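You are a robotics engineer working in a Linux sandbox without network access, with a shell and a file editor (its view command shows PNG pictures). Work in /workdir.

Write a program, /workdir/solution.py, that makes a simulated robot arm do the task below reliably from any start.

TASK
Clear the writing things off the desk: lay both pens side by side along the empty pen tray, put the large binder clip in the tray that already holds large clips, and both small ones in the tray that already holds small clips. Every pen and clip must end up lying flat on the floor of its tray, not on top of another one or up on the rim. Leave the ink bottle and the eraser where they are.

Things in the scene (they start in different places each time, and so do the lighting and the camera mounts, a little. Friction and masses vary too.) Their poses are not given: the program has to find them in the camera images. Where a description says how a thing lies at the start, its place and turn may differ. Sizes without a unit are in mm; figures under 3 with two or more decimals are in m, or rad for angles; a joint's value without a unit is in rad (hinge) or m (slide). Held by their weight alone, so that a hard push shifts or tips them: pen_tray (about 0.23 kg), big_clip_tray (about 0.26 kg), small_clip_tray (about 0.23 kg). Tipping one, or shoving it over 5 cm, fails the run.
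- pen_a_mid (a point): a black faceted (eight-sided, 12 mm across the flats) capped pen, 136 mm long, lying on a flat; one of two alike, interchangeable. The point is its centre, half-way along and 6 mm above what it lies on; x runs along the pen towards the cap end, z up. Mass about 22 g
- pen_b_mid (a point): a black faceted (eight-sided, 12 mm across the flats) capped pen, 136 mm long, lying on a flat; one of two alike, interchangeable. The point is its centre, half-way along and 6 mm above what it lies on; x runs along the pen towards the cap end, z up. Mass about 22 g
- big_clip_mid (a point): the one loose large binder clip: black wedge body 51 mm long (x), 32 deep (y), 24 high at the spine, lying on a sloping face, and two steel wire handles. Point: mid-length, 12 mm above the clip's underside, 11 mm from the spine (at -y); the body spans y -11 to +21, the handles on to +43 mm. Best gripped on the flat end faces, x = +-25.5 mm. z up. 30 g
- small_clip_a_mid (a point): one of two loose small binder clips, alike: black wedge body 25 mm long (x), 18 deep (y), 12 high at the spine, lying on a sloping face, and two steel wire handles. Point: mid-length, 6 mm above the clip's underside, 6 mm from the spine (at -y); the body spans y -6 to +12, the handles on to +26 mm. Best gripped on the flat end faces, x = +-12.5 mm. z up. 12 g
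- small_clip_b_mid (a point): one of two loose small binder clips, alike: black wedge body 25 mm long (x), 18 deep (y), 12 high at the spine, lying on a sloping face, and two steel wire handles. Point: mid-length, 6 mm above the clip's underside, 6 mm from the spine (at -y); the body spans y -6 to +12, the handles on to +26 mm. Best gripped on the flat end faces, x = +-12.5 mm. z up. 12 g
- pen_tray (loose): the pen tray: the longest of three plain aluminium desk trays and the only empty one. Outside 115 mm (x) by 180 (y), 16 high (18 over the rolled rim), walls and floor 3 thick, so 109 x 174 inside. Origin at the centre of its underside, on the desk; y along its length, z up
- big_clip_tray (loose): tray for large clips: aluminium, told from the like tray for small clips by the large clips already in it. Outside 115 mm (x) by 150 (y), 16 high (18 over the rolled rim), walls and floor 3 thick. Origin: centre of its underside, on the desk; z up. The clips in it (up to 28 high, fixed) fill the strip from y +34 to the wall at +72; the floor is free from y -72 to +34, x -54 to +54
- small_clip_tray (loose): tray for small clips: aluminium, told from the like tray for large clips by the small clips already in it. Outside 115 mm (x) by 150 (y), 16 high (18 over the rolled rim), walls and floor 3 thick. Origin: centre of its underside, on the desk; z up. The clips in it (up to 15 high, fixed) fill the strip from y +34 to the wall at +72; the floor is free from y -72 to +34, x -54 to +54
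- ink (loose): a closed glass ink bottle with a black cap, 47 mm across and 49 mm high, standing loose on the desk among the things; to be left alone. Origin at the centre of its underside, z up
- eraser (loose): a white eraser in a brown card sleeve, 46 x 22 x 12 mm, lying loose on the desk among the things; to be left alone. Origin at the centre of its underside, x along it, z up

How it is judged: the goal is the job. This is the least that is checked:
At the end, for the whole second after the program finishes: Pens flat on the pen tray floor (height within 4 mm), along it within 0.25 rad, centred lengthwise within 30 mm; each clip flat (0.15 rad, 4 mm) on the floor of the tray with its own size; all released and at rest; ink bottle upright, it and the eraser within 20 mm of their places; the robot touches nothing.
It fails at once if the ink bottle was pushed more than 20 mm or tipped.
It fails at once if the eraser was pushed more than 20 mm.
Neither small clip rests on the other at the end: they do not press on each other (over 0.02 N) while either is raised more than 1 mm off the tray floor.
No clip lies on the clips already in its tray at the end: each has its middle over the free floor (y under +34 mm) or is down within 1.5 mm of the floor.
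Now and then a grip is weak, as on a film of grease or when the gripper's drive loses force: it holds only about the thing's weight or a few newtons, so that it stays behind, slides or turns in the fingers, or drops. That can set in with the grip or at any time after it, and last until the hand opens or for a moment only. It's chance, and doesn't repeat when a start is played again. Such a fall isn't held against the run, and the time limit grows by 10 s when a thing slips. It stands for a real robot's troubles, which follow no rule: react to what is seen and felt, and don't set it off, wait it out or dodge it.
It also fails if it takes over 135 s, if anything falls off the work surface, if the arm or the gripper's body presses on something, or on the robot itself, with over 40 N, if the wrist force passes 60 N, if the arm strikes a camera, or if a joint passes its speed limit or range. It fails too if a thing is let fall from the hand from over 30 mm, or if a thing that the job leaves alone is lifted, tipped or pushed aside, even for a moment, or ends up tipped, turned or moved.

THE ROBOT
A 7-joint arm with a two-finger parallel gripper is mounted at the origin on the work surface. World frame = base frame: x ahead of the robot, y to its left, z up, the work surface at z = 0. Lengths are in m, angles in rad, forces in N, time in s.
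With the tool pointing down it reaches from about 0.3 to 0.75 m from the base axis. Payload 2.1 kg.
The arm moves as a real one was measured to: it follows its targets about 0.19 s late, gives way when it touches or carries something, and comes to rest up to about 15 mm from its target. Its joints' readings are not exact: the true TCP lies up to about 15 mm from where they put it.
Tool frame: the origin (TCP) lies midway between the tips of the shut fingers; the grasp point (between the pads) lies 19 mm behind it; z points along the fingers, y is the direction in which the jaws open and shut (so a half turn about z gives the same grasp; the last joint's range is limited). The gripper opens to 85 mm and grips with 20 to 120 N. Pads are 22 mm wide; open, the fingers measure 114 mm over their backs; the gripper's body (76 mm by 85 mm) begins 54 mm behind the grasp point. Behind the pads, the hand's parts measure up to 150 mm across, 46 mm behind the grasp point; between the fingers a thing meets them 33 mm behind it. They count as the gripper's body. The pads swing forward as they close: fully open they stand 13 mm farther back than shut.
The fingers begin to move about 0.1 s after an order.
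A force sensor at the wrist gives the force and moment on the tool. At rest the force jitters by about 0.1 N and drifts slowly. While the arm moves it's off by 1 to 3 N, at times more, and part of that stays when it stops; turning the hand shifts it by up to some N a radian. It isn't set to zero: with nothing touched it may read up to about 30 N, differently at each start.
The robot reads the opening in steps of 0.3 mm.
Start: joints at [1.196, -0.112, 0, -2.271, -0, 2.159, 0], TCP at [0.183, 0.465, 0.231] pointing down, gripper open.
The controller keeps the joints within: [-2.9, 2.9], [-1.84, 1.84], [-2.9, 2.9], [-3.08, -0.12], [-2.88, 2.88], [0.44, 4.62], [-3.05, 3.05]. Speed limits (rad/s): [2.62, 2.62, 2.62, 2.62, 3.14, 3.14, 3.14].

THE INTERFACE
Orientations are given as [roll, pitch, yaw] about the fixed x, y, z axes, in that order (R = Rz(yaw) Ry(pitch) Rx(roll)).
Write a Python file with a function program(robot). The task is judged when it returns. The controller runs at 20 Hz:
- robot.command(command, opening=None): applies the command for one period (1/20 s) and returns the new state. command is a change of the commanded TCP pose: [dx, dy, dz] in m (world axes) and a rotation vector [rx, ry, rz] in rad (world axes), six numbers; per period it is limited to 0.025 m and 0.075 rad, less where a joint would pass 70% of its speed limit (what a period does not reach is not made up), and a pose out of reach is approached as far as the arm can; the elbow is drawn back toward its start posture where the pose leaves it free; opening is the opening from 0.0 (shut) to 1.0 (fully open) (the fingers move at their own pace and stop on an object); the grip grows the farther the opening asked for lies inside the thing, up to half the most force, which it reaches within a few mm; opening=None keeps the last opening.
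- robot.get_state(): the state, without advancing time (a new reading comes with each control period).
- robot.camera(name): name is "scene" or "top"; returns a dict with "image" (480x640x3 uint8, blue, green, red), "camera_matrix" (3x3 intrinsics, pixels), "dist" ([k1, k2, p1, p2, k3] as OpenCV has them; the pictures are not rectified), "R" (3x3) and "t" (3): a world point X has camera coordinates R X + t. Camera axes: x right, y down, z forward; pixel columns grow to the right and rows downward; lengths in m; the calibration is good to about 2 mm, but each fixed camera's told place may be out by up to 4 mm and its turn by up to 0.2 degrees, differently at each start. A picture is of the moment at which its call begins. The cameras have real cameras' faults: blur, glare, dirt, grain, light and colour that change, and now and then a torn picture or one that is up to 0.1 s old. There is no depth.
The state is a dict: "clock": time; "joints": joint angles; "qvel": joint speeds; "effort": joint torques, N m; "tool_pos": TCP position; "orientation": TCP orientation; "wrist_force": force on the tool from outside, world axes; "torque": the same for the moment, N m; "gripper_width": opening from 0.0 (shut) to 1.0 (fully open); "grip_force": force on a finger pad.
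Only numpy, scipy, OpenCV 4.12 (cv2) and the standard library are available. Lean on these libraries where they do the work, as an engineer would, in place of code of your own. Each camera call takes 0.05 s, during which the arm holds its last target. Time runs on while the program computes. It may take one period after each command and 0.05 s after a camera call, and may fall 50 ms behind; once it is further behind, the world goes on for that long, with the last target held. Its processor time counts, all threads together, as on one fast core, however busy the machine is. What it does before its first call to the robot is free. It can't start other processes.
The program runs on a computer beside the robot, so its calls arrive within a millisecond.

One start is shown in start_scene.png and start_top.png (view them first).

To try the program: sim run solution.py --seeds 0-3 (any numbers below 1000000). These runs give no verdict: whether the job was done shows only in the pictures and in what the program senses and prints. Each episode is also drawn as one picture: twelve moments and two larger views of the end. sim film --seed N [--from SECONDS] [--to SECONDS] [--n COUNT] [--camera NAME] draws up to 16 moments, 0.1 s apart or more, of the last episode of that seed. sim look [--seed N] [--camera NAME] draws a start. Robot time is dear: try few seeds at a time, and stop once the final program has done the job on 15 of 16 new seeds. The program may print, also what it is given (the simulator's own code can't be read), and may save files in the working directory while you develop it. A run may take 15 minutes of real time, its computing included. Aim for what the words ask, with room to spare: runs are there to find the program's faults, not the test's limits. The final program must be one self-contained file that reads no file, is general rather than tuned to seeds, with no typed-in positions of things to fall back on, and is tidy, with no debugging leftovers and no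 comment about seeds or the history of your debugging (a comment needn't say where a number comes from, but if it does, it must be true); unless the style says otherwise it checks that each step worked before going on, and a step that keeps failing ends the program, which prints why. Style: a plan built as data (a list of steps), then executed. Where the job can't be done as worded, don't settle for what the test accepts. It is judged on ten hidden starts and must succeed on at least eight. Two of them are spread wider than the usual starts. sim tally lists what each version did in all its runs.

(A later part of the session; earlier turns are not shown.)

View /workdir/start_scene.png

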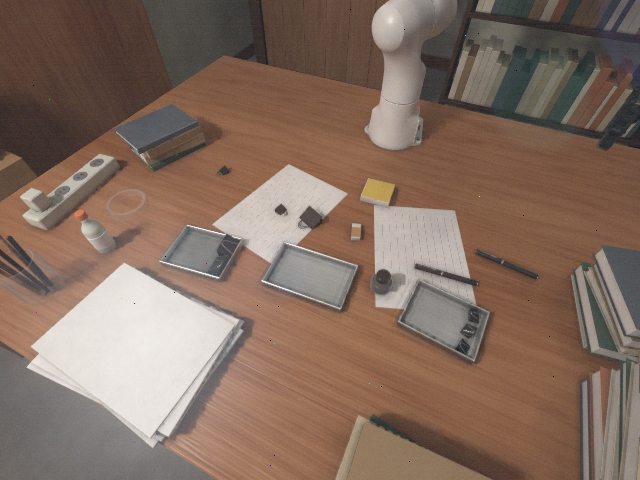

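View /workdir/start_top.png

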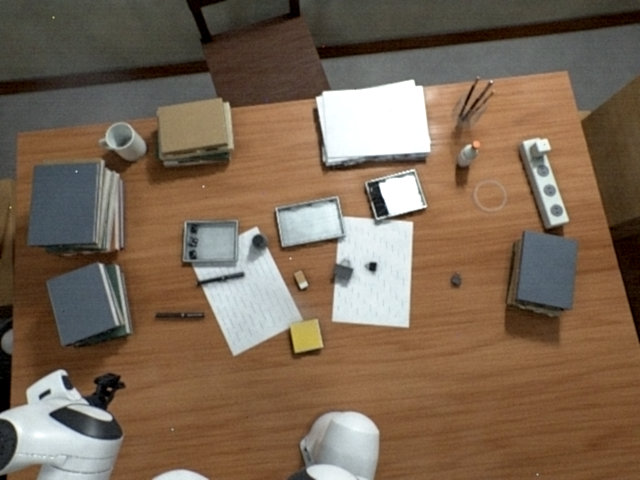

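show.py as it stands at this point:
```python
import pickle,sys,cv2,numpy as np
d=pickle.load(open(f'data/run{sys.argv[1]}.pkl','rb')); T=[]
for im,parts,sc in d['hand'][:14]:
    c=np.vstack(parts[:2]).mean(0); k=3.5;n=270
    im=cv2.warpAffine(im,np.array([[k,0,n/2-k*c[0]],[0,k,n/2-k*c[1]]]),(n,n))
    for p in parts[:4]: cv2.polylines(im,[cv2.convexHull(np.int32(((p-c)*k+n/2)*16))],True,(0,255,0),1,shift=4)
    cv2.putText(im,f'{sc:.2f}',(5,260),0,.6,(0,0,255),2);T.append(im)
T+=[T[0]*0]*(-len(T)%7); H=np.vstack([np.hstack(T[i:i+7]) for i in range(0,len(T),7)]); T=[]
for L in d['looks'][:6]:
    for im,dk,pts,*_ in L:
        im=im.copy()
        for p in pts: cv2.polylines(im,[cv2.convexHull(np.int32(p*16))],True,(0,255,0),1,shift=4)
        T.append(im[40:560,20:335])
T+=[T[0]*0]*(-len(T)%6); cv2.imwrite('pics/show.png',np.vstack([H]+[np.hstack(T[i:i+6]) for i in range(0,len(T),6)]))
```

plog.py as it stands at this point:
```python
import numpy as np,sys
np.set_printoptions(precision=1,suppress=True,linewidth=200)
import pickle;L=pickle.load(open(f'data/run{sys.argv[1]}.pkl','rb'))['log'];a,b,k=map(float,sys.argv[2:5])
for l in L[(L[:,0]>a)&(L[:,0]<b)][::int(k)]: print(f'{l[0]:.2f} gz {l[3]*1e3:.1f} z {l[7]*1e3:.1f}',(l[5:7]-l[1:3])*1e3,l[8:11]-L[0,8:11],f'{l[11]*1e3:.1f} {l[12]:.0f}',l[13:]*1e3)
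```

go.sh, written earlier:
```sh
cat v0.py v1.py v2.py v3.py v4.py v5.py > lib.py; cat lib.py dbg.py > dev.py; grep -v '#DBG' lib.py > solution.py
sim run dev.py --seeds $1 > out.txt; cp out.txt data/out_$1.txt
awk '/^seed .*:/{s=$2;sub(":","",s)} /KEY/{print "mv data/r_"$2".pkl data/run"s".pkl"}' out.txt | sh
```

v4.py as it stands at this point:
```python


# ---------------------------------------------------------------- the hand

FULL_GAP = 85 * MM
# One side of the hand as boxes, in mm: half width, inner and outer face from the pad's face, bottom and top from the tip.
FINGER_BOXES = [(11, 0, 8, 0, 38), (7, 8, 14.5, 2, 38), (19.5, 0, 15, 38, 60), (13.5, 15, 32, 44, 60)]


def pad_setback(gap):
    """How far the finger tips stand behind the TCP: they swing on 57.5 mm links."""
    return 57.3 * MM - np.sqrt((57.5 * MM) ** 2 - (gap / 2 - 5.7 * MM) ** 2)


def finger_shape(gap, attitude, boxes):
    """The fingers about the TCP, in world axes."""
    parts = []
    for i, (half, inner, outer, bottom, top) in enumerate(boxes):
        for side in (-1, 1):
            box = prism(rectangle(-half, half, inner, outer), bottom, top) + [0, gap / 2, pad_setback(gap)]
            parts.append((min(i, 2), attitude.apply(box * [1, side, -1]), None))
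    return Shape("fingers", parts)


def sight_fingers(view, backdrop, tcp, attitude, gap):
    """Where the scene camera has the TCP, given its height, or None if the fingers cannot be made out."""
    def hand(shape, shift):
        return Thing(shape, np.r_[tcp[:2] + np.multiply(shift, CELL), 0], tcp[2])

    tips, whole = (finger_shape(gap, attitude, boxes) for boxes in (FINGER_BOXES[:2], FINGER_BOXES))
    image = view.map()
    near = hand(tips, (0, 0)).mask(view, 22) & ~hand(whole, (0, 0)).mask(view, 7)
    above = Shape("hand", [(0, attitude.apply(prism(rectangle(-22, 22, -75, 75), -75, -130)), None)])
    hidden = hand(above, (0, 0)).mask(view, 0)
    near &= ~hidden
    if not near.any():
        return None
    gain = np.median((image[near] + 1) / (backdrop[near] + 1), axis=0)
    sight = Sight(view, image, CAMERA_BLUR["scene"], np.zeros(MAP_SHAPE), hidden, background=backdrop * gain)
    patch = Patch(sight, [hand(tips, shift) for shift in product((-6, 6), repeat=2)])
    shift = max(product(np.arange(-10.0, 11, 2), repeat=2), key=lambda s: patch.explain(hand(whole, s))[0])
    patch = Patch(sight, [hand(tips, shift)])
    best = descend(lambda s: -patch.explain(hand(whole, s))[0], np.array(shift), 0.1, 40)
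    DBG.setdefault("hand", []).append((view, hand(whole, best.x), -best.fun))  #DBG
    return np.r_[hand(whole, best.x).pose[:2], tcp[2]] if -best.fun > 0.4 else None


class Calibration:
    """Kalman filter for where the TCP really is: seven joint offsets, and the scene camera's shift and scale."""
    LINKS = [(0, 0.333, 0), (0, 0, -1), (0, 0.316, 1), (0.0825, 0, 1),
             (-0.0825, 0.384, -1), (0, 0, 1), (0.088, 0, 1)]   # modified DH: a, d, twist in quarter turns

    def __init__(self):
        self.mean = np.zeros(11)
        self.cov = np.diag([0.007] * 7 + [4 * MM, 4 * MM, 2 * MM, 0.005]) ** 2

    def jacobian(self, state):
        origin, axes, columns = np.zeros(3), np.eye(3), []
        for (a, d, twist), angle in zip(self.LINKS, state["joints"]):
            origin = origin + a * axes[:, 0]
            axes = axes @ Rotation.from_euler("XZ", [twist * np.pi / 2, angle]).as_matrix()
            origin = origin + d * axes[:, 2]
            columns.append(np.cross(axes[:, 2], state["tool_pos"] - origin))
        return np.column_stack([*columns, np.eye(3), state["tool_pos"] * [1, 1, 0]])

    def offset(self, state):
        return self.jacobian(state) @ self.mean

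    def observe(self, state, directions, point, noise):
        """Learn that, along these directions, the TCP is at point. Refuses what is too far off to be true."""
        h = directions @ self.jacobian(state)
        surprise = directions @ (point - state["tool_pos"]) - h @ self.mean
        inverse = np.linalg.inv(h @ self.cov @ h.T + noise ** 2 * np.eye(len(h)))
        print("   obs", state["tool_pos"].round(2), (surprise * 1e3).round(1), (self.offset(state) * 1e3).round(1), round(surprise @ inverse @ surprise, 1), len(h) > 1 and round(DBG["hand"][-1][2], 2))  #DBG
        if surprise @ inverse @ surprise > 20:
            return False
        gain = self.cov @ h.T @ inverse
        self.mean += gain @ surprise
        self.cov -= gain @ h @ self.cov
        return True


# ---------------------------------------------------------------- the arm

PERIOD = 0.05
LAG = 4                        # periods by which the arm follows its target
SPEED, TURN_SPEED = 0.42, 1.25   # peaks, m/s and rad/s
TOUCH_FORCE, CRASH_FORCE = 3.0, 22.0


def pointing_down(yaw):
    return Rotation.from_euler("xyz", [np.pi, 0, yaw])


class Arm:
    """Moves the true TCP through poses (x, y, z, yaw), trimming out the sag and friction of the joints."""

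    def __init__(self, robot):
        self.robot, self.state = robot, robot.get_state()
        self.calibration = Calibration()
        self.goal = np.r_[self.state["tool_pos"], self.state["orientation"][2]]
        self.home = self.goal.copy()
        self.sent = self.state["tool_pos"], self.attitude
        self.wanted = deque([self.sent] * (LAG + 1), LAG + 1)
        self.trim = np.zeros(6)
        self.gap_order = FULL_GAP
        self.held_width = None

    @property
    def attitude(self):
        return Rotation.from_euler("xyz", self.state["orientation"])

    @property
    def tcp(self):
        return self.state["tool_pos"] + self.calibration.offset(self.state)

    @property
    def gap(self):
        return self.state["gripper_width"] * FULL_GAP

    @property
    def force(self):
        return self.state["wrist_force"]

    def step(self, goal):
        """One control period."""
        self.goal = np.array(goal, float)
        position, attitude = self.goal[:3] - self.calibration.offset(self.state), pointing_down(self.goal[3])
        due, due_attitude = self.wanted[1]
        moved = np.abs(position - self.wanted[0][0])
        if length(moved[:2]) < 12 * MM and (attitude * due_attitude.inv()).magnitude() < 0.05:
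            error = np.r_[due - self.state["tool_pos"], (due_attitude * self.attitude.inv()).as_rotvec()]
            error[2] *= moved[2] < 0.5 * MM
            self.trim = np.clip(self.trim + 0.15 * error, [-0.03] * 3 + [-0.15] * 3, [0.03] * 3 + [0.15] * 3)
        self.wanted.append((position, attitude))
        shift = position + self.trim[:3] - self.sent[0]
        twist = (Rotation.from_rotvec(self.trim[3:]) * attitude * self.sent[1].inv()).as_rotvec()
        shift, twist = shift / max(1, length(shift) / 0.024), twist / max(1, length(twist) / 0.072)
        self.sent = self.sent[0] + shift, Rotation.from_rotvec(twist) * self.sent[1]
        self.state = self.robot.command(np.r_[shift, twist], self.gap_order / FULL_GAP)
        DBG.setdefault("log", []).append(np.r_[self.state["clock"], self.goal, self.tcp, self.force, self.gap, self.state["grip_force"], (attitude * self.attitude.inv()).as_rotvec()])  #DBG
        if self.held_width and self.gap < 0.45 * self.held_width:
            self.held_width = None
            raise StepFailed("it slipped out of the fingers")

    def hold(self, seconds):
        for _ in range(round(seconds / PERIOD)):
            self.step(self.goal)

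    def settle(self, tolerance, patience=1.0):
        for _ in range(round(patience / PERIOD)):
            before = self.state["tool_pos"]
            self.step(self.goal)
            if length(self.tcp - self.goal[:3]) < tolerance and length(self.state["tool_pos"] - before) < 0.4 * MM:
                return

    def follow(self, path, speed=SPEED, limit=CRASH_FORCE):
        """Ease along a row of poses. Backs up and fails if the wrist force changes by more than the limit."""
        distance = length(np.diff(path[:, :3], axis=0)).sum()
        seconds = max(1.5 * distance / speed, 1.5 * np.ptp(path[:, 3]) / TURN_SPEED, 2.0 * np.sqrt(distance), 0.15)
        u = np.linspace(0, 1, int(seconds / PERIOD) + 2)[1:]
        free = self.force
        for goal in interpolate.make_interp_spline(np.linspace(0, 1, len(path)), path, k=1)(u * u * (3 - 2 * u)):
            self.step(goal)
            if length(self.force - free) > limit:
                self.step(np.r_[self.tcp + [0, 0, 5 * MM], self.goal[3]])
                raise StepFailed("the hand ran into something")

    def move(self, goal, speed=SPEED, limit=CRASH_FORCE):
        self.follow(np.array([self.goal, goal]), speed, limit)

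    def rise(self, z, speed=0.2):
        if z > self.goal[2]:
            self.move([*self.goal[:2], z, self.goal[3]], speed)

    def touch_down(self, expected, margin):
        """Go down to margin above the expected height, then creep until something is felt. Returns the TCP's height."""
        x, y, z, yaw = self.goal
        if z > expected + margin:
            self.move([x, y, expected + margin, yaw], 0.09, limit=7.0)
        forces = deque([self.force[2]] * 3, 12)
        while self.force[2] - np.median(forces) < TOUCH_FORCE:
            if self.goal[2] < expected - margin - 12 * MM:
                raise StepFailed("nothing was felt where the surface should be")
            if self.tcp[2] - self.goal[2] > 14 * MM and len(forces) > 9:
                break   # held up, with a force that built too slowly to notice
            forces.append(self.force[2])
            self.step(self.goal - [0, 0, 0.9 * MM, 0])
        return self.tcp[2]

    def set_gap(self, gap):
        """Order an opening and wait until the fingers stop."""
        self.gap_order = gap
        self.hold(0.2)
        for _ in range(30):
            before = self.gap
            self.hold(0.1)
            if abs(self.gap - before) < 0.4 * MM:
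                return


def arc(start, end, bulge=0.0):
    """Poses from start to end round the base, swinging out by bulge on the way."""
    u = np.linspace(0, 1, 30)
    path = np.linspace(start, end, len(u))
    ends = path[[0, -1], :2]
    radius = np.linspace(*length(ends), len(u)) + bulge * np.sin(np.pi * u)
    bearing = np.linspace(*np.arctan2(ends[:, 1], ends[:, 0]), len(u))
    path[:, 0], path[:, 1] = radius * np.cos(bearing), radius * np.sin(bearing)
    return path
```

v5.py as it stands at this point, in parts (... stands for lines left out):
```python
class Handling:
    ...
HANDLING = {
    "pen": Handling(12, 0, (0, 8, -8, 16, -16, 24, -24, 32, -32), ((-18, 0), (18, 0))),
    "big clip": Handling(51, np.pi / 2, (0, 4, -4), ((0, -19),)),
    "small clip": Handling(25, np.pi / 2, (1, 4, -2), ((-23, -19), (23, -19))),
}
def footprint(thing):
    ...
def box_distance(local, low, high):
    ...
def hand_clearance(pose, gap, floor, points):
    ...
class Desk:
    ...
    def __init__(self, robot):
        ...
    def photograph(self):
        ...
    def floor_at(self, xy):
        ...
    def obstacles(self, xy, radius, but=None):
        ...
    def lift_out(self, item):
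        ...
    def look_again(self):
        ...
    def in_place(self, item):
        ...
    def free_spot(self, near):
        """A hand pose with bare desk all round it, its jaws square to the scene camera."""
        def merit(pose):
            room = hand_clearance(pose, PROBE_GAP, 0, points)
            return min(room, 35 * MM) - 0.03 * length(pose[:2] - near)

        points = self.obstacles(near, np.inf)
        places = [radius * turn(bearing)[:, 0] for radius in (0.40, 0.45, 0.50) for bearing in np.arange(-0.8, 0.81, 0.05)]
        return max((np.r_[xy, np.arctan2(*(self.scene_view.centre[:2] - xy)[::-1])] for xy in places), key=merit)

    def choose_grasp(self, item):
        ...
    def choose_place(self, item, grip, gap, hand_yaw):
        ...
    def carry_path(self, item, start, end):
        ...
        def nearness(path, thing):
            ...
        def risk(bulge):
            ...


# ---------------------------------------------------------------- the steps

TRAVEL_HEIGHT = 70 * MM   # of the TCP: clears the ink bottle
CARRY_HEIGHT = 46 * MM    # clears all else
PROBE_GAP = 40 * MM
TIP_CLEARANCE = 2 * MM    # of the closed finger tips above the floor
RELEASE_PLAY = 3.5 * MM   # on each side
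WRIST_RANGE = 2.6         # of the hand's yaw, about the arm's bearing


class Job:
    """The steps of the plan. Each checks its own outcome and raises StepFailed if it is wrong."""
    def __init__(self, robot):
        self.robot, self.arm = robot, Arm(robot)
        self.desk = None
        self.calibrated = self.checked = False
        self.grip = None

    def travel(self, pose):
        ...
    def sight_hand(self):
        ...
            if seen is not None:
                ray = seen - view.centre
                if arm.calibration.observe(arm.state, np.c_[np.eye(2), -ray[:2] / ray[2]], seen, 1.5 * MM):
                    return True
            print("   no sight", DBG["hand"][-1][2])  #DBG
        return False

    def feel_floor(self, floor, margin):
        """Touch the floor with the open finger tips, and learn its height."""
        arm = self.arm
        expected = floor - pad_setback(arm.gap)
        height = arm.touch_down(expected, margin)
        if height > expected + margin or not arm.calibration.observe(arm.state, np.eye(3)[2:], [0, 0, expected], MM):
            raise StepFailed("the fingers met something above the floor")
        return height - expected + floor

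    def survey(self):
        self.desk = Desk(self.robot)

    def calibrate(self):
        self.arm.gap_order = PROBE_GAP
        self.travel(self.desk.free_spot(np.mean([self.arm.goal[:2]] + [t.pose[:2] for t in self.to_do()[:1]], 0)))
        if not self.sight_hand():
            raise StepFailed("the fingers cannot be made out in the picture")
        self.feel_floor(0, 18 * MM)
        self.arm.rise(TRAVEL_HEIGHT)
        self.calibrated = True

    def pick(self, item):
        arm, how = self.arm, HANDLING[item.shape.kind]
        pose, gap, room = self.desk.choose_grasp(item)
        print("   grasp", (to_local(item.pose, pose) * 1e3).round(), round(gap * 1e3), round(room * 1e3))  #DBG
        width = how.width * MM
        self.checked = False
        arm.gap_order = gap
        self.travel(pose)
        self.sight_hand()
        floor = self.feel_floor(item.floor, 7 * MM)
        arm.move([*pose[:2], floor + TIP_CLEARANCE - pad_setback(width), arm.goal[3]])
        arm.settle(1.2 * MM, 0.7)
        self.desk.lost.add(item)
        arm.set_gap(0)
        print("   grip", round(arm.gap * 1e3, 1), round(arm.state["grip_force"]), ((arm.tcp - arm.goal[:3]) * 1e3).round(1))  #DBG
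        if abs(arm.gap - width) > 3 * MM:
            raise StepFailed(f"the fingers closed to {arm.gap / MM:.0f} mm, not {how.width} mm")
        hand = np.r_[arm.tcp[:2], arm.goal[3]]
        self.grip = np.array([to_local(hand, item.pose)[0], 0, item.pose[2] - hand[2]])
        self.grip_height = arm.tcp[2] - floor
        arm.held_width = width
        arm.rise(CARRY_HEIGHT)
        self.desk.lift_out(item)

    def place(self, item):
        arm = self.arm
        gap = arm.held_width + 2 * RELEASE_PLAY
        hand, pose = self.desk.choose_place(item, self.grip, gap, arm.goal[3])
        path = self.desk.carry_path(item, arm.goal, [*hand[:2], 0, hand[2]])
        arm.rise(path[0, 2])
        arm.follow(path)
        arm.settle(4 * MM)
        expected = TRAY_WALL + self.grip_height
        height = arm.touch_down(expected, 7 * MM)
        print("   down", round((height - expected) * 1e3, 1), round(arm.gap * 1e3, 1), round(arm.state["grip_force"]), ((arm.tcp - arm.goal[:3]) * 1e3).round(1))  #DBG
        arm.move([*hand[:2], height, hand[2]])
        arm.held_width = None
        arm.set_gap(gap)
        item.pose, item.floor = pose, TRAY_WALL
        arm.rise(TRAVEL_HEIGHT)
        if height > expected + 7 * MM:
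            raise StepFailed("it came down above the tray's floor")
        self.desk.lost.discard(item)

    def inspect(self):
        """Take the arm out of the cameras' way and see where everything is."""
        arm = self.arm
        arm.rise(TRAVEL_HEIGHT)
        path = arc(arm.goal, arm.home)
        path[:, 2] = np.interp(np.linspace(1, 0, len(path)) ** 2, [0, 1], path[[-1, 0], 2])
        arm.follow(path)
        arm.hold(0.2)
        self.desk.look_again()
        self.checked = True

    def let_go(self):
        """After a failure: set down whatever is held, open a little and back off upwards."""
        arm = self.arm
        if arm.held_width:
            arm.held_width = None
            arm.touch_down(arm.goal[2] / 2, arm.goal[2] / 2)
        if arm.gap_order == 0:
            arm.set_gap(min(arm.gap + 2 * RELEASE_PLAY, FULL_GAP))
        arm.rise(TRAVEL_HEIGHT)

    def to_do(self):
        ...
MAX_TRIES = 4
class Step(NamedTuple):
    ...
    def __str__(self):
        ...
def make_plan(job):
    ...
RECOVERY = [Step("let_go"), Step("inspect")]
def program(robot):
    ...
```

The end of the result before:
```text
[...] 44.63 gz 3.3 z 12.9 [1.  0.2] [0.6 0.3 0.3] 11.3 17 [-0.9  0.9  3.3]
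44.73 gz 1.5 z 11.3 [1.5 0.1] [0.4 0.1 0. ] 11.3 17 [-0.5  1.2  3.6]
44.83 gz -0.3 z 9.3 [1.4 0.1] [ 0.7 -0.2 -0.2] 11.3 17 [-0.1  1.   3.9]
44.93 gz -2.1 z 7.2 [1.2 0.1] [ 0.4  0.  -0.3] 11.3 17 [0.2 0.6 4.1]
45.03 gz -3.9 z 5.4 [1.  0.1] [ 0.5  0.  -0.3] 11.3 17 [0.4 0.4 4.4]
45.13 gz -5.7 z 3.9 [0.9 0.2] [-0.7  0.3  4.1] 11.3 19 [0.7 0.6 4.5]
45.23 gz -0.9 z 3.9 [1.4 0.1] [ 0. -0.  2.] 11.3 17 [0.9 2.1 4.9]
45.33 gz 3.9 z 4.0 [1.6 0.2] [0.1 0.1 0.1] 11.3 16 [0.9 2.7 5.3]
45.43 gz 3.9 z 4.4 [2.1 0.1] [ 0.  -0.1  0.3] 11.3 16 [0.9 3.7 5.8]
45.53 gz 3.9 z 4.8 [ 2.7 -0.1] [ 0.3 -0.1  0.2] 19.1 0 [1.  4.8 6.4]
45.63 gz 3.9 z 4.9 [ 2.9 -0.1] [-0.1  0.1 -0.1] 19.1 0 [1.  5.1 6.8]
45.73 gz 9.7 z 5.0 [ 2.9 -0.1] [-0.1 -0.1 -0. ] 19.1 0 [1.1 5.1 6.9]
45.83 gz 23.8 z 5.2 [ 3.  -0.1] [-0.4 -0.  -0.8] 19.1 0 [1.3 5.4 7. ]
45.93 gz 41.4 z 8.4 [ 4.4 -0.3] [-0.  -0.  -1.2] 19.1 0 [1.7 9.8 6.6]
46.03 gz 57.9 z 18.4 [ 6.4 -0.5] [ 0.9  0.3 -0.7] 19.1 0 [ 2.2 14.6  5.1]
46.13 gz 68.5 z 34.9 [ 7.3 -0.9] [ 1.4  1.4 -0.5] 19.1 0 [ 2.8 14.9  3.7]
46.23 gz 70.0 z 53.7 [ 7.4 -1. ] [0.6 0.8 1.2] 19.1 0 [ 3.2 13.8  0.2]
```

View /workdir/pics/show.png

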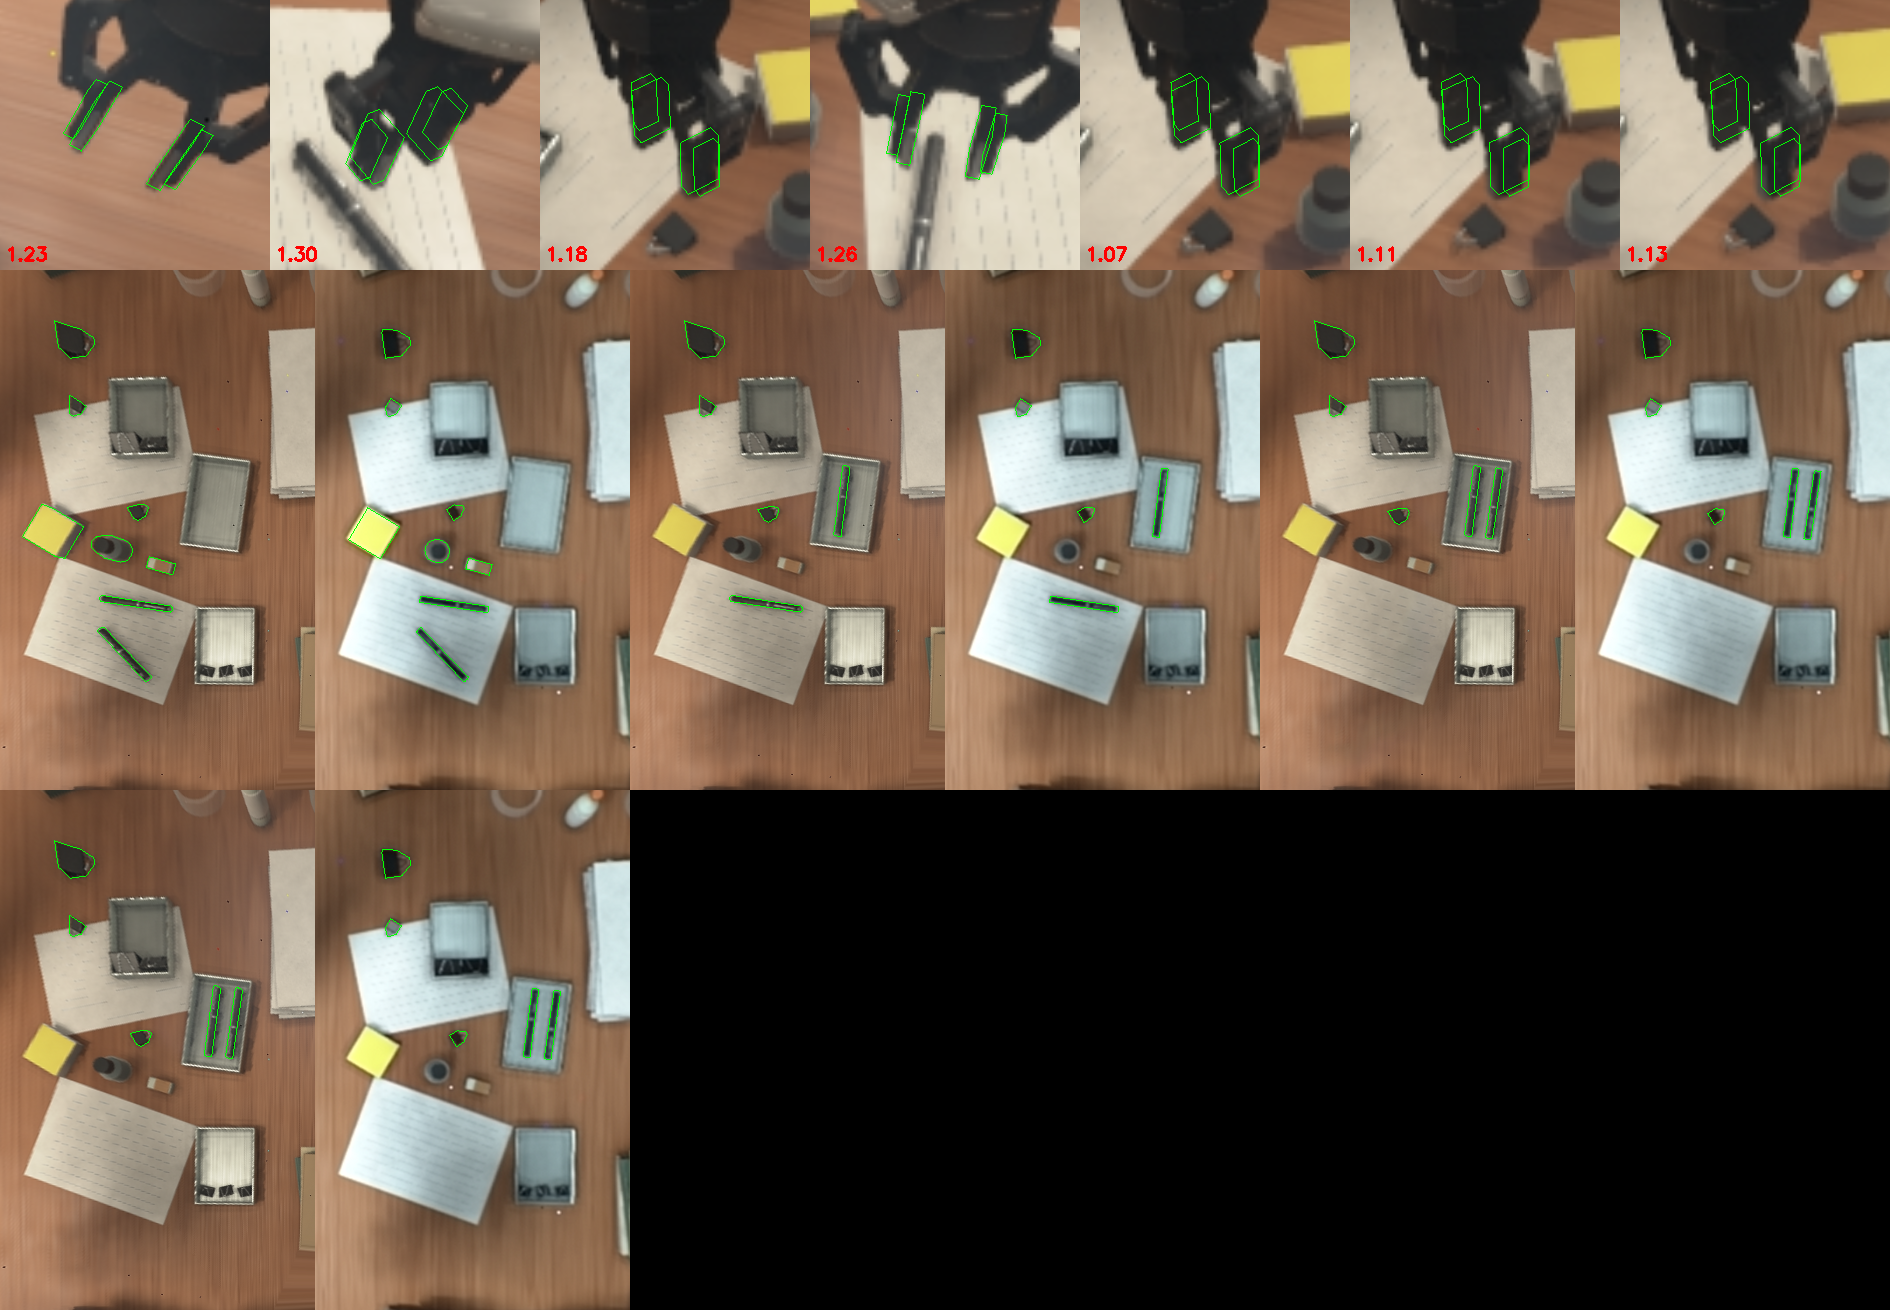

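```bash
cd /workdir; python3 - <<'E'
s=open('v4.py').read()
s=s.replace("            error[2] *= moved[2] < 0.5 * MM\n","            error[2] = 0   # height is closed by descend()\n")
s=s.replace("        moved = np.abs(position - self.wanted[0][0])\n        if length(moved[:2])","        if length((position - due)[:2])").replace("[:2]) < 12 * MM and","[:2]) < 10 * MM and")
s=s.replace("if length(self.tcp - self.goal[:3]) < tolerance","if length(self.tcp[:2] - self.goal[:2]) < tolerance")
a=s.index("    def rise("); b=s.index("    def set_gap")
s=s[:a]+'''    def lean(self, outward, tilt):
        """Preset the trim for the friction that a vertical move is about to meet."""
        radial = np.r_[self.goal[:2] / length(self.goal[:2]), 0]
        across = np.cross([0, 0, 1], radial)
        self.trim += np.r_[radial * (outward - self.trim[:3] @ radial), across * (tilt - self.trim[3:] @ across)]

    def rise(self, z):
        if z > self.goal[2] + MM:
            self.lean(*LEAN_UP)
            self.move([*self.goal[:2], z, self.goal[3]], 0.2)

    def lower(self, slow_from, z):
        """Go down to z, creeping from slow_from on. Stops, and returns True, if something is felt on the way."""
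        self.lean(*LEAN_DOWN)
        if self.goal[2] > slow_from:
            self.move([*self.goal[:2], slow_from, self.goal[3]], 0.08, limit=7.0)
        forces = deque([self.force[2]] * 3, 16)
        while self.force[2] - np.median(forces) < TOUCH_FORCE:
            left = self.tcp[2] - z
            if left < 0.7 * MM:
                return False
            if self.tcp[2] - self.goal[2] > 16 * MM and len(forces) > 12:
                break   # held up, by a force that built too slowly to notice
            forces.append(self.force[2])
            ahead = self.goal[2] - z
            self.step(self.goal - [0, 0, np.clip(max(0.3 * ahead, 0.06 * left), 0.15 * MM, 0.9 * MM), 0])
        return True

'''+s[b:]
s=s.replace("closed by descend()","seen to by lower()")
s=s.replace("TOUCH_FORCE, CRASH_FORCE = 3.0, 22.0\n","TOUCH_FORCE, CRASH_FORCE = 3.0, 22.0\nLEAN_DOWN, LEAN_UP = (6 * MM, -0.013), (-3.6 * MM, 0.015)   # outward shift and tilt that cancel joint friction\n")
open('v4.py','w').write(s)
s=open('v5.py').read()
a=s.index("    def feel_floor"); b=s.index("    def survey")
s=s[:a]+'''    def learn_height(self, z, noise):
        """Tell the calibration that the TCP is at height z; False if that cannot be so."""
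        return self.arm.calibration.observe(self.arm.state, np.eye(3)[2:], [0, 0, z], noise)

'''+s[b:]
s=s.replace('''        self.feel_floor(0, 18 * MM)
''','''        if not (self.arm.lower(15 * MM, -25 * MM) and self.learn_height(-pad_setback(PROBE_GAP), 0.5 * MM)):
            raise StepFailed("the desk was not felt where it should be")
''')
a=s.index("        floor = self.feel_floor"); b=s.index("        arm.set_gap(0)")
s=s[:a]+'''        arm.settle(2 * MM)
        self.desk.lost.add(item)
        height = item.floor + TIP_CLEARANCE - pad_setback(width)
        if arm.lower(height + 6 * MM, height):
            on_floor = item.floor - pad_setback(gap)
            if arm.tcp[2] > height + 4 * MM or not self.learn_height(on_floor, MM):
                raise StepFailed("the fingers met something above the floor")
            arm.rise(height + MM)
'''+s[b:]
s=s.replace("if abs(arm.gap - width) > 3 * MM:","if not -5.5 * MM < arm.gap - width < 2 * MM:   # the pads give a few mm").replace("arm.tcp[2] - floor","arm.tcp[2] - item.floor")
s=s.replace('''        height = arm.touch_down(expected, 7 * MM)
''','''        if not arm.lower(expected + 7 * MM, expected - 15 * MM):
            raise StepFailed("the tray's floor was not felt")
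        height = arm.tcp[2]
''').replace('''        arm.move([*hand[:2], height, hand[2]])
''','''        if abs(height - expected) < 3 * MM:
            self.learn_height(expected, 2 * MM)
        arm.move([*hand[:2], arm.tcp[2], hand[2]])
''').replace("arm.touch_down(arm.goal[2] / 2, arm.goal[2] / 2)","arm.lower(arm.goal[2], 0)").replace("TIP_CLEARANCE = 2 * MM ","TIP_CLEARANCE = 2.5 * MM").replace("(0.40, 0.45, 0.50)","(0.45, 0.50, 0.55)")
s=s.replace("        self.checked = False\n","").replace("        self.checked = True\n","").replace("self.calibrated = self.checked =","self.calibrated =")
open('v5.py','w').write(s)
E
sh go.sh 0-2; cat out.txt
```

```text
seed 0: ran (86.32 s, 7.02 s of it while the program computed)
  peaks (forces smoothed over 0.04 s; joint_speed as a share of its limit): {'wrist_N': 9.2, 'joint_speed': 0.64}
  printed:
    KEY 32455
      0.1 s  survey
    [('note pad', [0.295, 0.076, 0.651], 0.0), ('pen', [0.417, -0.07, 0.755], 0.81), ('pen', [0.331, 0.283, 2.958], 0.47), ('big clip', [0.321, -0.295, 0.197], 0.76), ('ink bottle', [0.574, -0.12, 0.187], 1.18), ('small clip', [0.417, 0.406, -0.679], 1.15), ('small clip', [0.538, -0.058, 1.218], 1.08), ('eraser', [0.4, 0.051, 2.856], 2.18)]
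      6.2 s  calibrate
       obs [0.35 0.36 0.07] [-14.7  -1.3] [0. 0. 0.] 5.5 0.88
       obs [0.36 0.36 0.  ] [-6.5] [-11.9  -1.3   2.1] 2.8 False
     11.4 s  pick pen
       grasp [0. 0.] 32 100
       obs [0.35 0.28 0.07] [-3.4 -1.2] [-17.6   0.6  -4.2] 2.9 0.98
       grip 9.5 60 [0.7 1.3 2.3]
     16.9 s  place pen
       down 0.3 9.5 60 [ 1.1 -0.6  5.9]
       obs [ 0.6  -0.33  0.01] [-0.3] [-11.8  13.6  -5.8] 0.0 False
     24.2 s  pick small clip
       grasp [0. 1.] 45 11
       obs [ 0.55 -0.07  0.07] [-1.4 -7.9] [-16.1  10.2  -4.6] 5.5 1.12
       grip 22.1 59 [ 1.2 -0.   2.2]
     30.5 s  place small clip
       down 0.2 22.1 60 [0.1 0.2 4.9]
       obs [0.59 0.27 0.01] [-0.2] [-19.7   1.8  -4.8] 0.0 False
     36.0 s  pick small clip
       grasp [0. 1.] 45 94
       obs [0.44 0.41 0.07] [-2.5  3.3] [-19.7  -0.2  -4.5] 4.3 0.49
       grip 22.3 60 [1.  0.8 2.4]
     41.4 s  place small clip
       down -0.1 22.3 61 [-0.5 -0.7  8.2]
       obs [0.62 0.26 0.01] [0.1] [-20.    3.1  -5.1] 0.0 False
     46.0 s  pick pen
       grasp [0. 0.] 32 79
       obs [ 0.43 -0.07  0.07] [-3.4 -8. ] [-16.8   2.9  -3.7] 19.1 1.03
       grip 9.5 60 [ 1.3 -0.1  2.5]
     51.6 s  place pen
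             place pen failed: it slipped out of the fingers
     51.7 s  let_go
     52.4 s  inspect
       seen pen [ 0.589 -0.325  1.441] [ 3. -5. 13.] 0.68
       seen big clip [ 0.321 -0.295  0.197] [0. 0. 0.] 1.12
       seen small clip [ 0.605  0.262 -1.699] [ 6. -2. 28.] 1.72
       seen small clip [0.574 0.268 1.449] [ 3.  0. 34.] 1.34
       seen pen [ 0.418 -0.072  0.766] [ 1. -2. 12.] 0.92
     56.1 s  pick pen
       grasp [0. 0.] 32 81
       obs [ 0.44 -0.07  0.07] [-0.6 -3.4] [-17.5  -0.7  -3.1] 3.4 1.04
       grip 9.5 60 [1.1 0.4 2.6]
     62.6 s  place pen
       down -0.1 9.5 61 [ 6.2 -1.7  8.2]
       obs [ 0.64 -0.33  0.01] [0.1] [-16.4   0.   -5.9] 0.0 False
     67.6 s  pick big clip
       grasp [0. 0.] 71 100
       obs [ 0.34 -0.29  0.07] [ 1.1 -3.7] [-16.8  -2.5  -2.9] 3.8 0.51
       grip 48.9 62 [0.8 0.3 2.4]
     75.1 s  place big clip
       down -0.1 48.9 62 [2.4 0.3 4.6]
       obs [0.58 0.03 0.01] [0.1] [-17.9   0.4  -4.3] 0.0 False
     80.8 s  inspect
       seen pen [ 0.623 -0.326  1.462] [ 1. -1. 33.] 0.58
       seen pen [ 0.587 -0.325  1.442] [-1.  0.  0.] 0.67
       seen big clip [0.565 0.027 0.065] [ 4. -6. -5.] 0.62
       seen small clip [ 0.605  0.262 -1.699] [0. 0. 0.] 1.72
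       seen small clip [0.574 0.268 1.446] [-0. -0. -3.] 1.45
    Done: both pens and all three clips were seen in their trays.
seed 1: ran (75.56 s, 5.61 s of it while the program computed)
  peaks (forces smoothed over 0.04 s; joint_speed as a share of its limit): {'wrist_N': 9.42, 'joint_speed': 0.55}
  printed:
    KEY 67165
      0.1 s  survey
    [('note pad', [0.317, 0.006, 0.54], 0.0), ('pen', [0.453, 0.247, 0.81], 1.33), ('pen', [0.476, 0.147, 0.152], 1.27), ('big clip', [0.347, -0.371, -1.718], 1.85), ('ink bottle', [0.441, 0.041, 0.431], 0.75), ('small clip', [0.474, -0.034, -2.117], 1.56), ('small clip', [0.357, -0.25, 0.575], 0.65), ('eraser', [0.526, 0.072, -2.868], 2.69)]
      5.4 s  calibrate
       obs [0.35 0.36 0.07] [-3.8 -2.7] [0. 0. 0.] 0.6 1.27
       obs [0.35 0.36 0.  ] [-4.2] [-3.8 -2.5 -0.1] 1.3 False
     10.8 s  pick pen
       grasp [0. 0.] 32 68
       obs [0.46 0.25 0.07] [-3.6  0.2] [-8.5  0.8 -4.6] 2.6 1.31
       grip 9.5 60 [1.  0.5 2.3]
     16.6 s  place pen
       down 0.6 9.5 61 [ 2.5 -0.3  8.9]
       obs [ 0.63 -0.06  0.01] [-0.6] [-10.3   5.7  -5.1] 0.1 False
     21.7 s  pick small clip
       grasp [0. 1.] 45 34
       obs [ 0.48 -0.04  0.07] [-1.3 -1.4] [-10.    4.5  -4.4] 0.5 1.12
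       grip 21.6 59 [1.4 0.5 2.5]
     28.4 s  place small clip
       down 0.3 21.6 59 [0.7 0.6 7.7]
       obs [0.64 0.21 0.01] [-0.3] [-11.6   1.9  -5.4] 0.0 False
     33.8 s  pick pen
       grasp [0. 0.] 32 43
       obs [0.48 0.14 0.07] [ 1.7 -0. ] [-11.    1.7  -4.5] 1.0 1.31
       grip 9.5 60 [1.3 0.4 2.2]
     39.5 s  place pen
       down 1.0 9.5 61 [1.4 0.4 9.3]
       obs [ 0.67 -0.05  0.01] [-1.] [-10.7   4.4  -5.4] 0.2 False
     45.2 s  pick small clip
       grasp [0. 1.] 45 42
       obs [ 0.36 -0.25  0.07] [-0.2 -4.2] [-8.9  5.9 -4.1] 2.8 0.87
       grip 22.3 59 [ 1.2 -0.2  2.7]
     52.3 s  place small clip
       down 0.4 22.3 59 [-2.3 -0.4  6. ]
       obs [0.7  0.21 0.01] [-0.4] [-10.9   1.9  -6. ] 0.0 False
     57.9 s  pick big clip
       grasp [0. 0.] 71 78
       obs [ 0.36 -0.37  0.07] [ 0.2 -3.7] [-7.8  4.4 -4.4] 3.3 0.82
       grip 48.4 62 [ 2.  -1.   3.7]
     64.8 s  place big clip
       down 0.0 48.4 62 [-0.9  1.   5.6]
       obs [ 0.5  -0.22  0.01] [-0.] [-9.   2.9 -4.6] 0.0 False
     69.8 s  inspect
       seen pen [ 0.626 -0.055  1.718] [ 7. -3. 16.] 0.77
       seen pen [ 0.663 -0.051  1.722] [ 8. -4. 20.] 0.64
       seen big clip [ 0.499 -0.207  3.141] [ 8. 13. 10.] 1.26
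       seen small clip [ 0.625  0.212 -1.563] [ 1.  2. -0.] 1.86
       seen small clip [0.694 0.214 1.613] [ 6.  3. 34.] 0.91
    Done: both pens and all three clips were seen in their trays.
seed 2: ran (73.98 s, 5.48 s of it while the program computed)
  peaks (forces smoothed over 0.04 s; joint_speed as a share of its limit): {'wrist_N': 9.84, 'joint_speed': 0.51}
  printed:
    KEY 31059
      0.1 s  survey
    [('note pad', [0.35, -0.004, 0.091], 0.0), ('pen', [0.409, -0.282, -0.045], 0.47), ('pen', [0.487, 0.015, 0.072], 0.37), ('big clip', [0.506, 0.17, -0.238], 1.55), ('ink bottle', [0.509, 0.086, 0.063], 0.49), ('small clip', [0.398, -0.158, 2.96], 1.78), ('small clip', [0.327, 0.4, -0.253], 1.01), ('eraser', [0.558, -0.038, -2.789], 2.22)]
      5.4 s  calibrate
       obs [0.32 0.32 0.07] [-7.1 -0.5] [0. 0. 0.] 1.3 1.03
       obs [0.32 0.32 0.  ] [-5.2] [-5.3 -0.5  1.3] 2.1 False
     10.6 s  pick small clip
       grasp [-0.  1.] 45 54
       obs [0.34 0.4  0.07] [-0.1  1.9] [-11.9   0.5  -4.3] 0.7 1.39
       grip 22.3 59 [1.1 0.9 2.6]
     17.5 s  place small clip
       down -0.2 22.3 59 [-0.5  0.2  8.1]
       obs [ 0.51 -0.2   0.01] [0.2] [-6.6  8.5 -4.5] 0.0 False
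     23.0 s  pick small clip
       grasp [0. 1.] 45 42
       obs [ 0.4  -0.17  0.07] [-4.9 -6.4] [-6.5  7.2 -3.9] 4.6 0.82
       grip 22.1 59 [ 1.3 -0.4  2.5]
     29.6 s  place small clip
       down 0.6 22.1 59 [-0.5  1.4  7.1]
       obs [ 0.57 -0.2   0.01] [-0.6] [-10.2   2.4  -4.4] 0.1 False
     34.5 s  pick pen
       grasp [0. 0.] 32 51
       obs [ 0.42 -0.28  0.07] [-0.6  1.2] [-9.7  2.1 -3.9] 0.4 0.83
       grip 9.5 60 [ 1.2 -1.1  2.5]
     40.5 s  place pen
       down 0.3 9.5 61 [1.  0.5 7.7]
       obs [0.47 0.4  0.01] [-0.3] [-11.7   1.2  -4.4] 0.0 False
     47.3 s  pick big clip
       grasp [0. 0.] 71 47
       obs [0.52 0.17 0.07] [-11.7 -10.4] [-11.2   1.7  -4.2] 81.6 1.28
       no sight 1.2753704714970049
       obs [0.52 0.17 0.07] [-11.5 -10.3] [-11.2   1.7  -4.2] 79.1 1.27
       no sight 1.2674713335137253
       grip 49.2 62 [1.6 0.8 3.3]
     53.1 s  place big clip
       down -0.1 49.2 63 [ 0.7 -1.   4.6]
       obs [0.69 0.04 0.01] [0.1] [-11.2   2.5  -5. ] 0.0 False
     58.2 s  pick pen
       grasp [-8.  0.] 32 15
       obs [0.49 0.01 0.07] [-4.4 -0.3] [-10.9   1.9  -3.8] 6.8 0.92
       grip 9.5 60 [1.5 0.1 2.3]
     64.6 s  place pen
       down 0.4 9.5 61 [0.2 0.5 5.1]
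       obs [0.51 0.39 0.01] [-0.4] [-12.5   0.9  -4.6] 0.0 False
     70.3 s  inspect
       seen pen [0.465 0.384 1.48 ] [  7. -13.  25.] 0.92
       seen pen [0.502 0.382 1.476] [  7. -11.  21.] 0.78
       seen big clip [ 0.685  0.044 -0.084] [ 6.  3. 50.] 1.5
       seen small clip [ 0.565 -0.187  1.562] [ 1.  8. 98.] 1.83
       seen small clip [ 0.507 -0.189 -1.607] [ 7. -0. 70.] 2.06
    Done: both pens and all three clips were seen in their trays.
seed 0 drawn, picture: /workdir/pics/film_54_0.png
seed 1 drawn, picture: /workdir/pics/film_54_1.png
seed 2 drawn, picture: /workdir/pics/film_54_2.png
3 run
```

```bash
cd /workdir; python3 show.py 0; cp pics/show.png pics/a.png; python3 show.py 2; python3 -c "
import cv2,numpy as np
cv2.imwrite('pics/show.png',np.vstack([cv2.imread('pics/a.png')[:270],cv2.imread('pics/show.png')]))"; python3 plog.py 2 44 53 4
```

View /workdir/pics/show.png

```text
44.01 gz 70.0 z 69.1 [ 3.9 -1.9] [ 0.2 -0.6 -0.2] 9.5 60 [1.4 1.7 7.9]
44.21 gz 70.0 z 68.4 [ 4.3 -1.3] [-0.3 -0.2 -0.5] 9.5 60 [ 8.7  7.3 -2.5]
44.41 gz 69.7 z 67.3 [ 3.2 -0.7] [-0.5  0.2 -0.2] 9.5 60 [15.2 10.4 -9.7]
44.61 gz 62.5 z 66.8 [3.3 0.3] [-0.3 -0.1 -0.3] 9.5 60 [12.  10.4 -8.3]
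44.81 gz 49.2 z 63.3 [2.8 0.5] [-0.1  0.1 -0. ] 9.5 60 [ 3.2  7.7 -3.3]
45.01 gz 33.8 z 50.6 [ 0.4 -0.5] [-0.4 -0.7 -1.2] 9.5 60 [-1.4  2.3 -0.1]
45.21 gz 20.4 z 34.1 [-1.5 -1. ] [-1.2 -0.4  0.1] 9.5 60 [-2.1 -2.2  0.8]
45.41 gz 13.3 z 20.0 [-2.6 -1.3] [-0.5  0.5 -0.3] 9.5 60 [-1.3 -3.7  0.7]
45.61 gz 10.2 z 12.6 [-2.9 -1.8] [-0.4 -0.4 -0.7] 9.5 60 [-0.1 -3.1  0.2]
45.81 gz 6.6 z 10.6 [-2.  -1.5] [-0.6  0.2 -0.2] 9.5 60 [ 0.1 -0.5  0.1]
46.01 gz 3.0 z 8.1 [-0.6 -0.6] [-0.2 -0.2 -0.3] 9.5 60 [-0.2  0.9  0.1]
46.21 gz -0.6 z 6.3 [0.7 0.3] [0.1 0.1 1. ] 9.5 60 [-0.9  2.   0. ]
46.41 gz 5.0 z 6.2 [1.2 0.6] [-0.8 -0.6  2.8] 9.5 60 [-1.   2.5  0.3]
46.61 gz 6.2 z 6.4 [1.4 1.1] [-0.1 -0.2 -0.2] 15.6 0 [-2.4  2.   0.1]
46.81 gz 7.7 z 6.2 [1.  1.4] [-0.3 -0.  -0.1] 19.1 0 [-2.9  0.9 -0.1]
47.01 gz 33.8 z 6.3 [0.3 1.2] [ 0.3  0.1 -0.8] 19.1 0 [-1.9 -1.5 -0.2]
47.21 gz 64.4 z 22.7 [0.4 0.4] [-0.2  0.2 -2.3] 19.1 0 [ 2.6 -5.2 -0.1]
47.41 gz 70.0 z 56.6 [-0.   7.6] [-0.4 -1.8  0.8] 19.1 0 [ 1.8  1.4 -3. ]
47.61 gz 70.0 z 69.3 [-12.9  43.1] [-1.7  1.8  1. ] 47.2 0 [  1.8   6.5 -22.2]
47.81 gz 70.0 z 63.8 [-17.4  64.1] [-0.8  0.9  0.8] 71.0 0 [ 20.4  -9.6 -36.2]
48.01 gz 70.0 z 61.9 [-4.5 57.9] [ 0.3 -0.7  0. ] 71.0 0 [ 26.2 -18.2 -33.6]
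48.21 gz 70.0 z 62.9 [ 3.9 31.3] [-0.9  0.  -1.4] 71.0 0 [ 26.2 -21.6 -20.1]
48.41 gz 70.0 z 64.3 [ 1.7 -2.5] [ 0.8 -1.2  0.4] 71.0 0 [ 25.1 -23.6  -2.1]
48.61 gz 70.0 z 65.5 [-1.6 -6.2] [ 0.1  0.3 -0.6] 71.0 0 [ 18.1 -16.9   1.3]
48.81 gz 70.0 z 65.1 [-2.4 -1.7] [-0.1 -0.1 -0.4] 71.0 0 [ 6.2 -5.3  0.5]
49.01 gz 70.0 z 64.9 [-2.   1.4] [-0.3  0.3  0.1] 71.0 0 [-0.5  0.9 -0.6]
49.51 gz 70.0 z 65.0 [-1.5  1.9] [-0.1 -0.  -0.2] 71.0 0 [-1.9  2.8 -1.2]
49.71 gz 70.0 z 65.1 [-1.5  1.8] [ 0.1  0.3 -0.2] 71.0 0 [-1.9  2.8 -0.9]
49.91 gz 68.8 z 65.0 [-1.1  0.6] [-0.4  0.1 -0.1] 71.0 0 [-1.9  2.9  0.3]
50.11 gz 60.6 z 66.4 [1.2 0.1] [ 0.1 -0.1 -0. ] 71.0 0 [-3.3  6.3  1.4]
50.31 gz 47.2 z 62.4 [-0.5 -0.4] [-0.4  0.   0.7] 71.0 0 [-1.7 -0.2  1.1]
50.51 gz 31.8 z 49.6 [-1.7 -0.3] [ 0.2  0.4 -0. ] 71.0 0 [ 0.2 -4.4  0.1]
50.71 gz 17.6 z 33.1 [-1.9 -0.3] [-0.2 -0.2 -0.5] 71.0 0 [ 1.  -4.2 -0.6]
50.91 gz 7.8 z 18.5 [-1.1 -0.2] [-0.1  0.3 -0.1] 71.0 0 [ 1.2 -2.8 -0.5]
51.11 gz 4.3 z 8.7 [ 0.1 -0.1] [ 0.   0.4 -0.9] 71.0 0 [ 0.9 -1.8 -0.1]
51.31 gz 0.9 z 4.8 [1.1 0.3] [-0.1  0.1 -0.1] 71.0 0 [ 0.  -0.7  0.2]
51.51 gz -0.5 z 2.8 [1.2 0.5] [-0.2  0.1 -0.3] 71.0 0 [-0.9  0.4  0.2]
51.71 gz -1.2 z 1.3 [1.  0.5] [-0.1 -0.1  0.1] 71.0 0 [-1.3  0.   0.2]
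51.91 gz -1.8 z 0.6 [0.8 0.5] [-0.2  0.1  0.1] 71.0 0 [-1.5 -0.3  0.4]
52.11 gz -2.4 z 0.2 [0.7 0.5] [ 0.1  0.1 -0. ] 71.0 0 [-1.6 -0.4  0.4]
52.31 gz -2.9 z -0.4 [0.7 0.5] [-0.1  0.1 -0.2] 71.0 0 [-1.7 -0.5  0.5]
52.51 gz -2.9 z -0.9 [0.5 0.5] [-0.5 -0.2  3.2] 50.7 4 [-1.7 -0.7  0.4]
52.71 gz -1.2 z -0.2 [1.3 0.7] [-0.6 -0.1 -0.5] 49.2 62 [-2.3  1.3  0.6]
52.91 gz 25.6 z -0.1 [0.7 0.5] [ 0.2  0.  -0.7] 49.2 62 [-1.6 -1.1  0.5]
```

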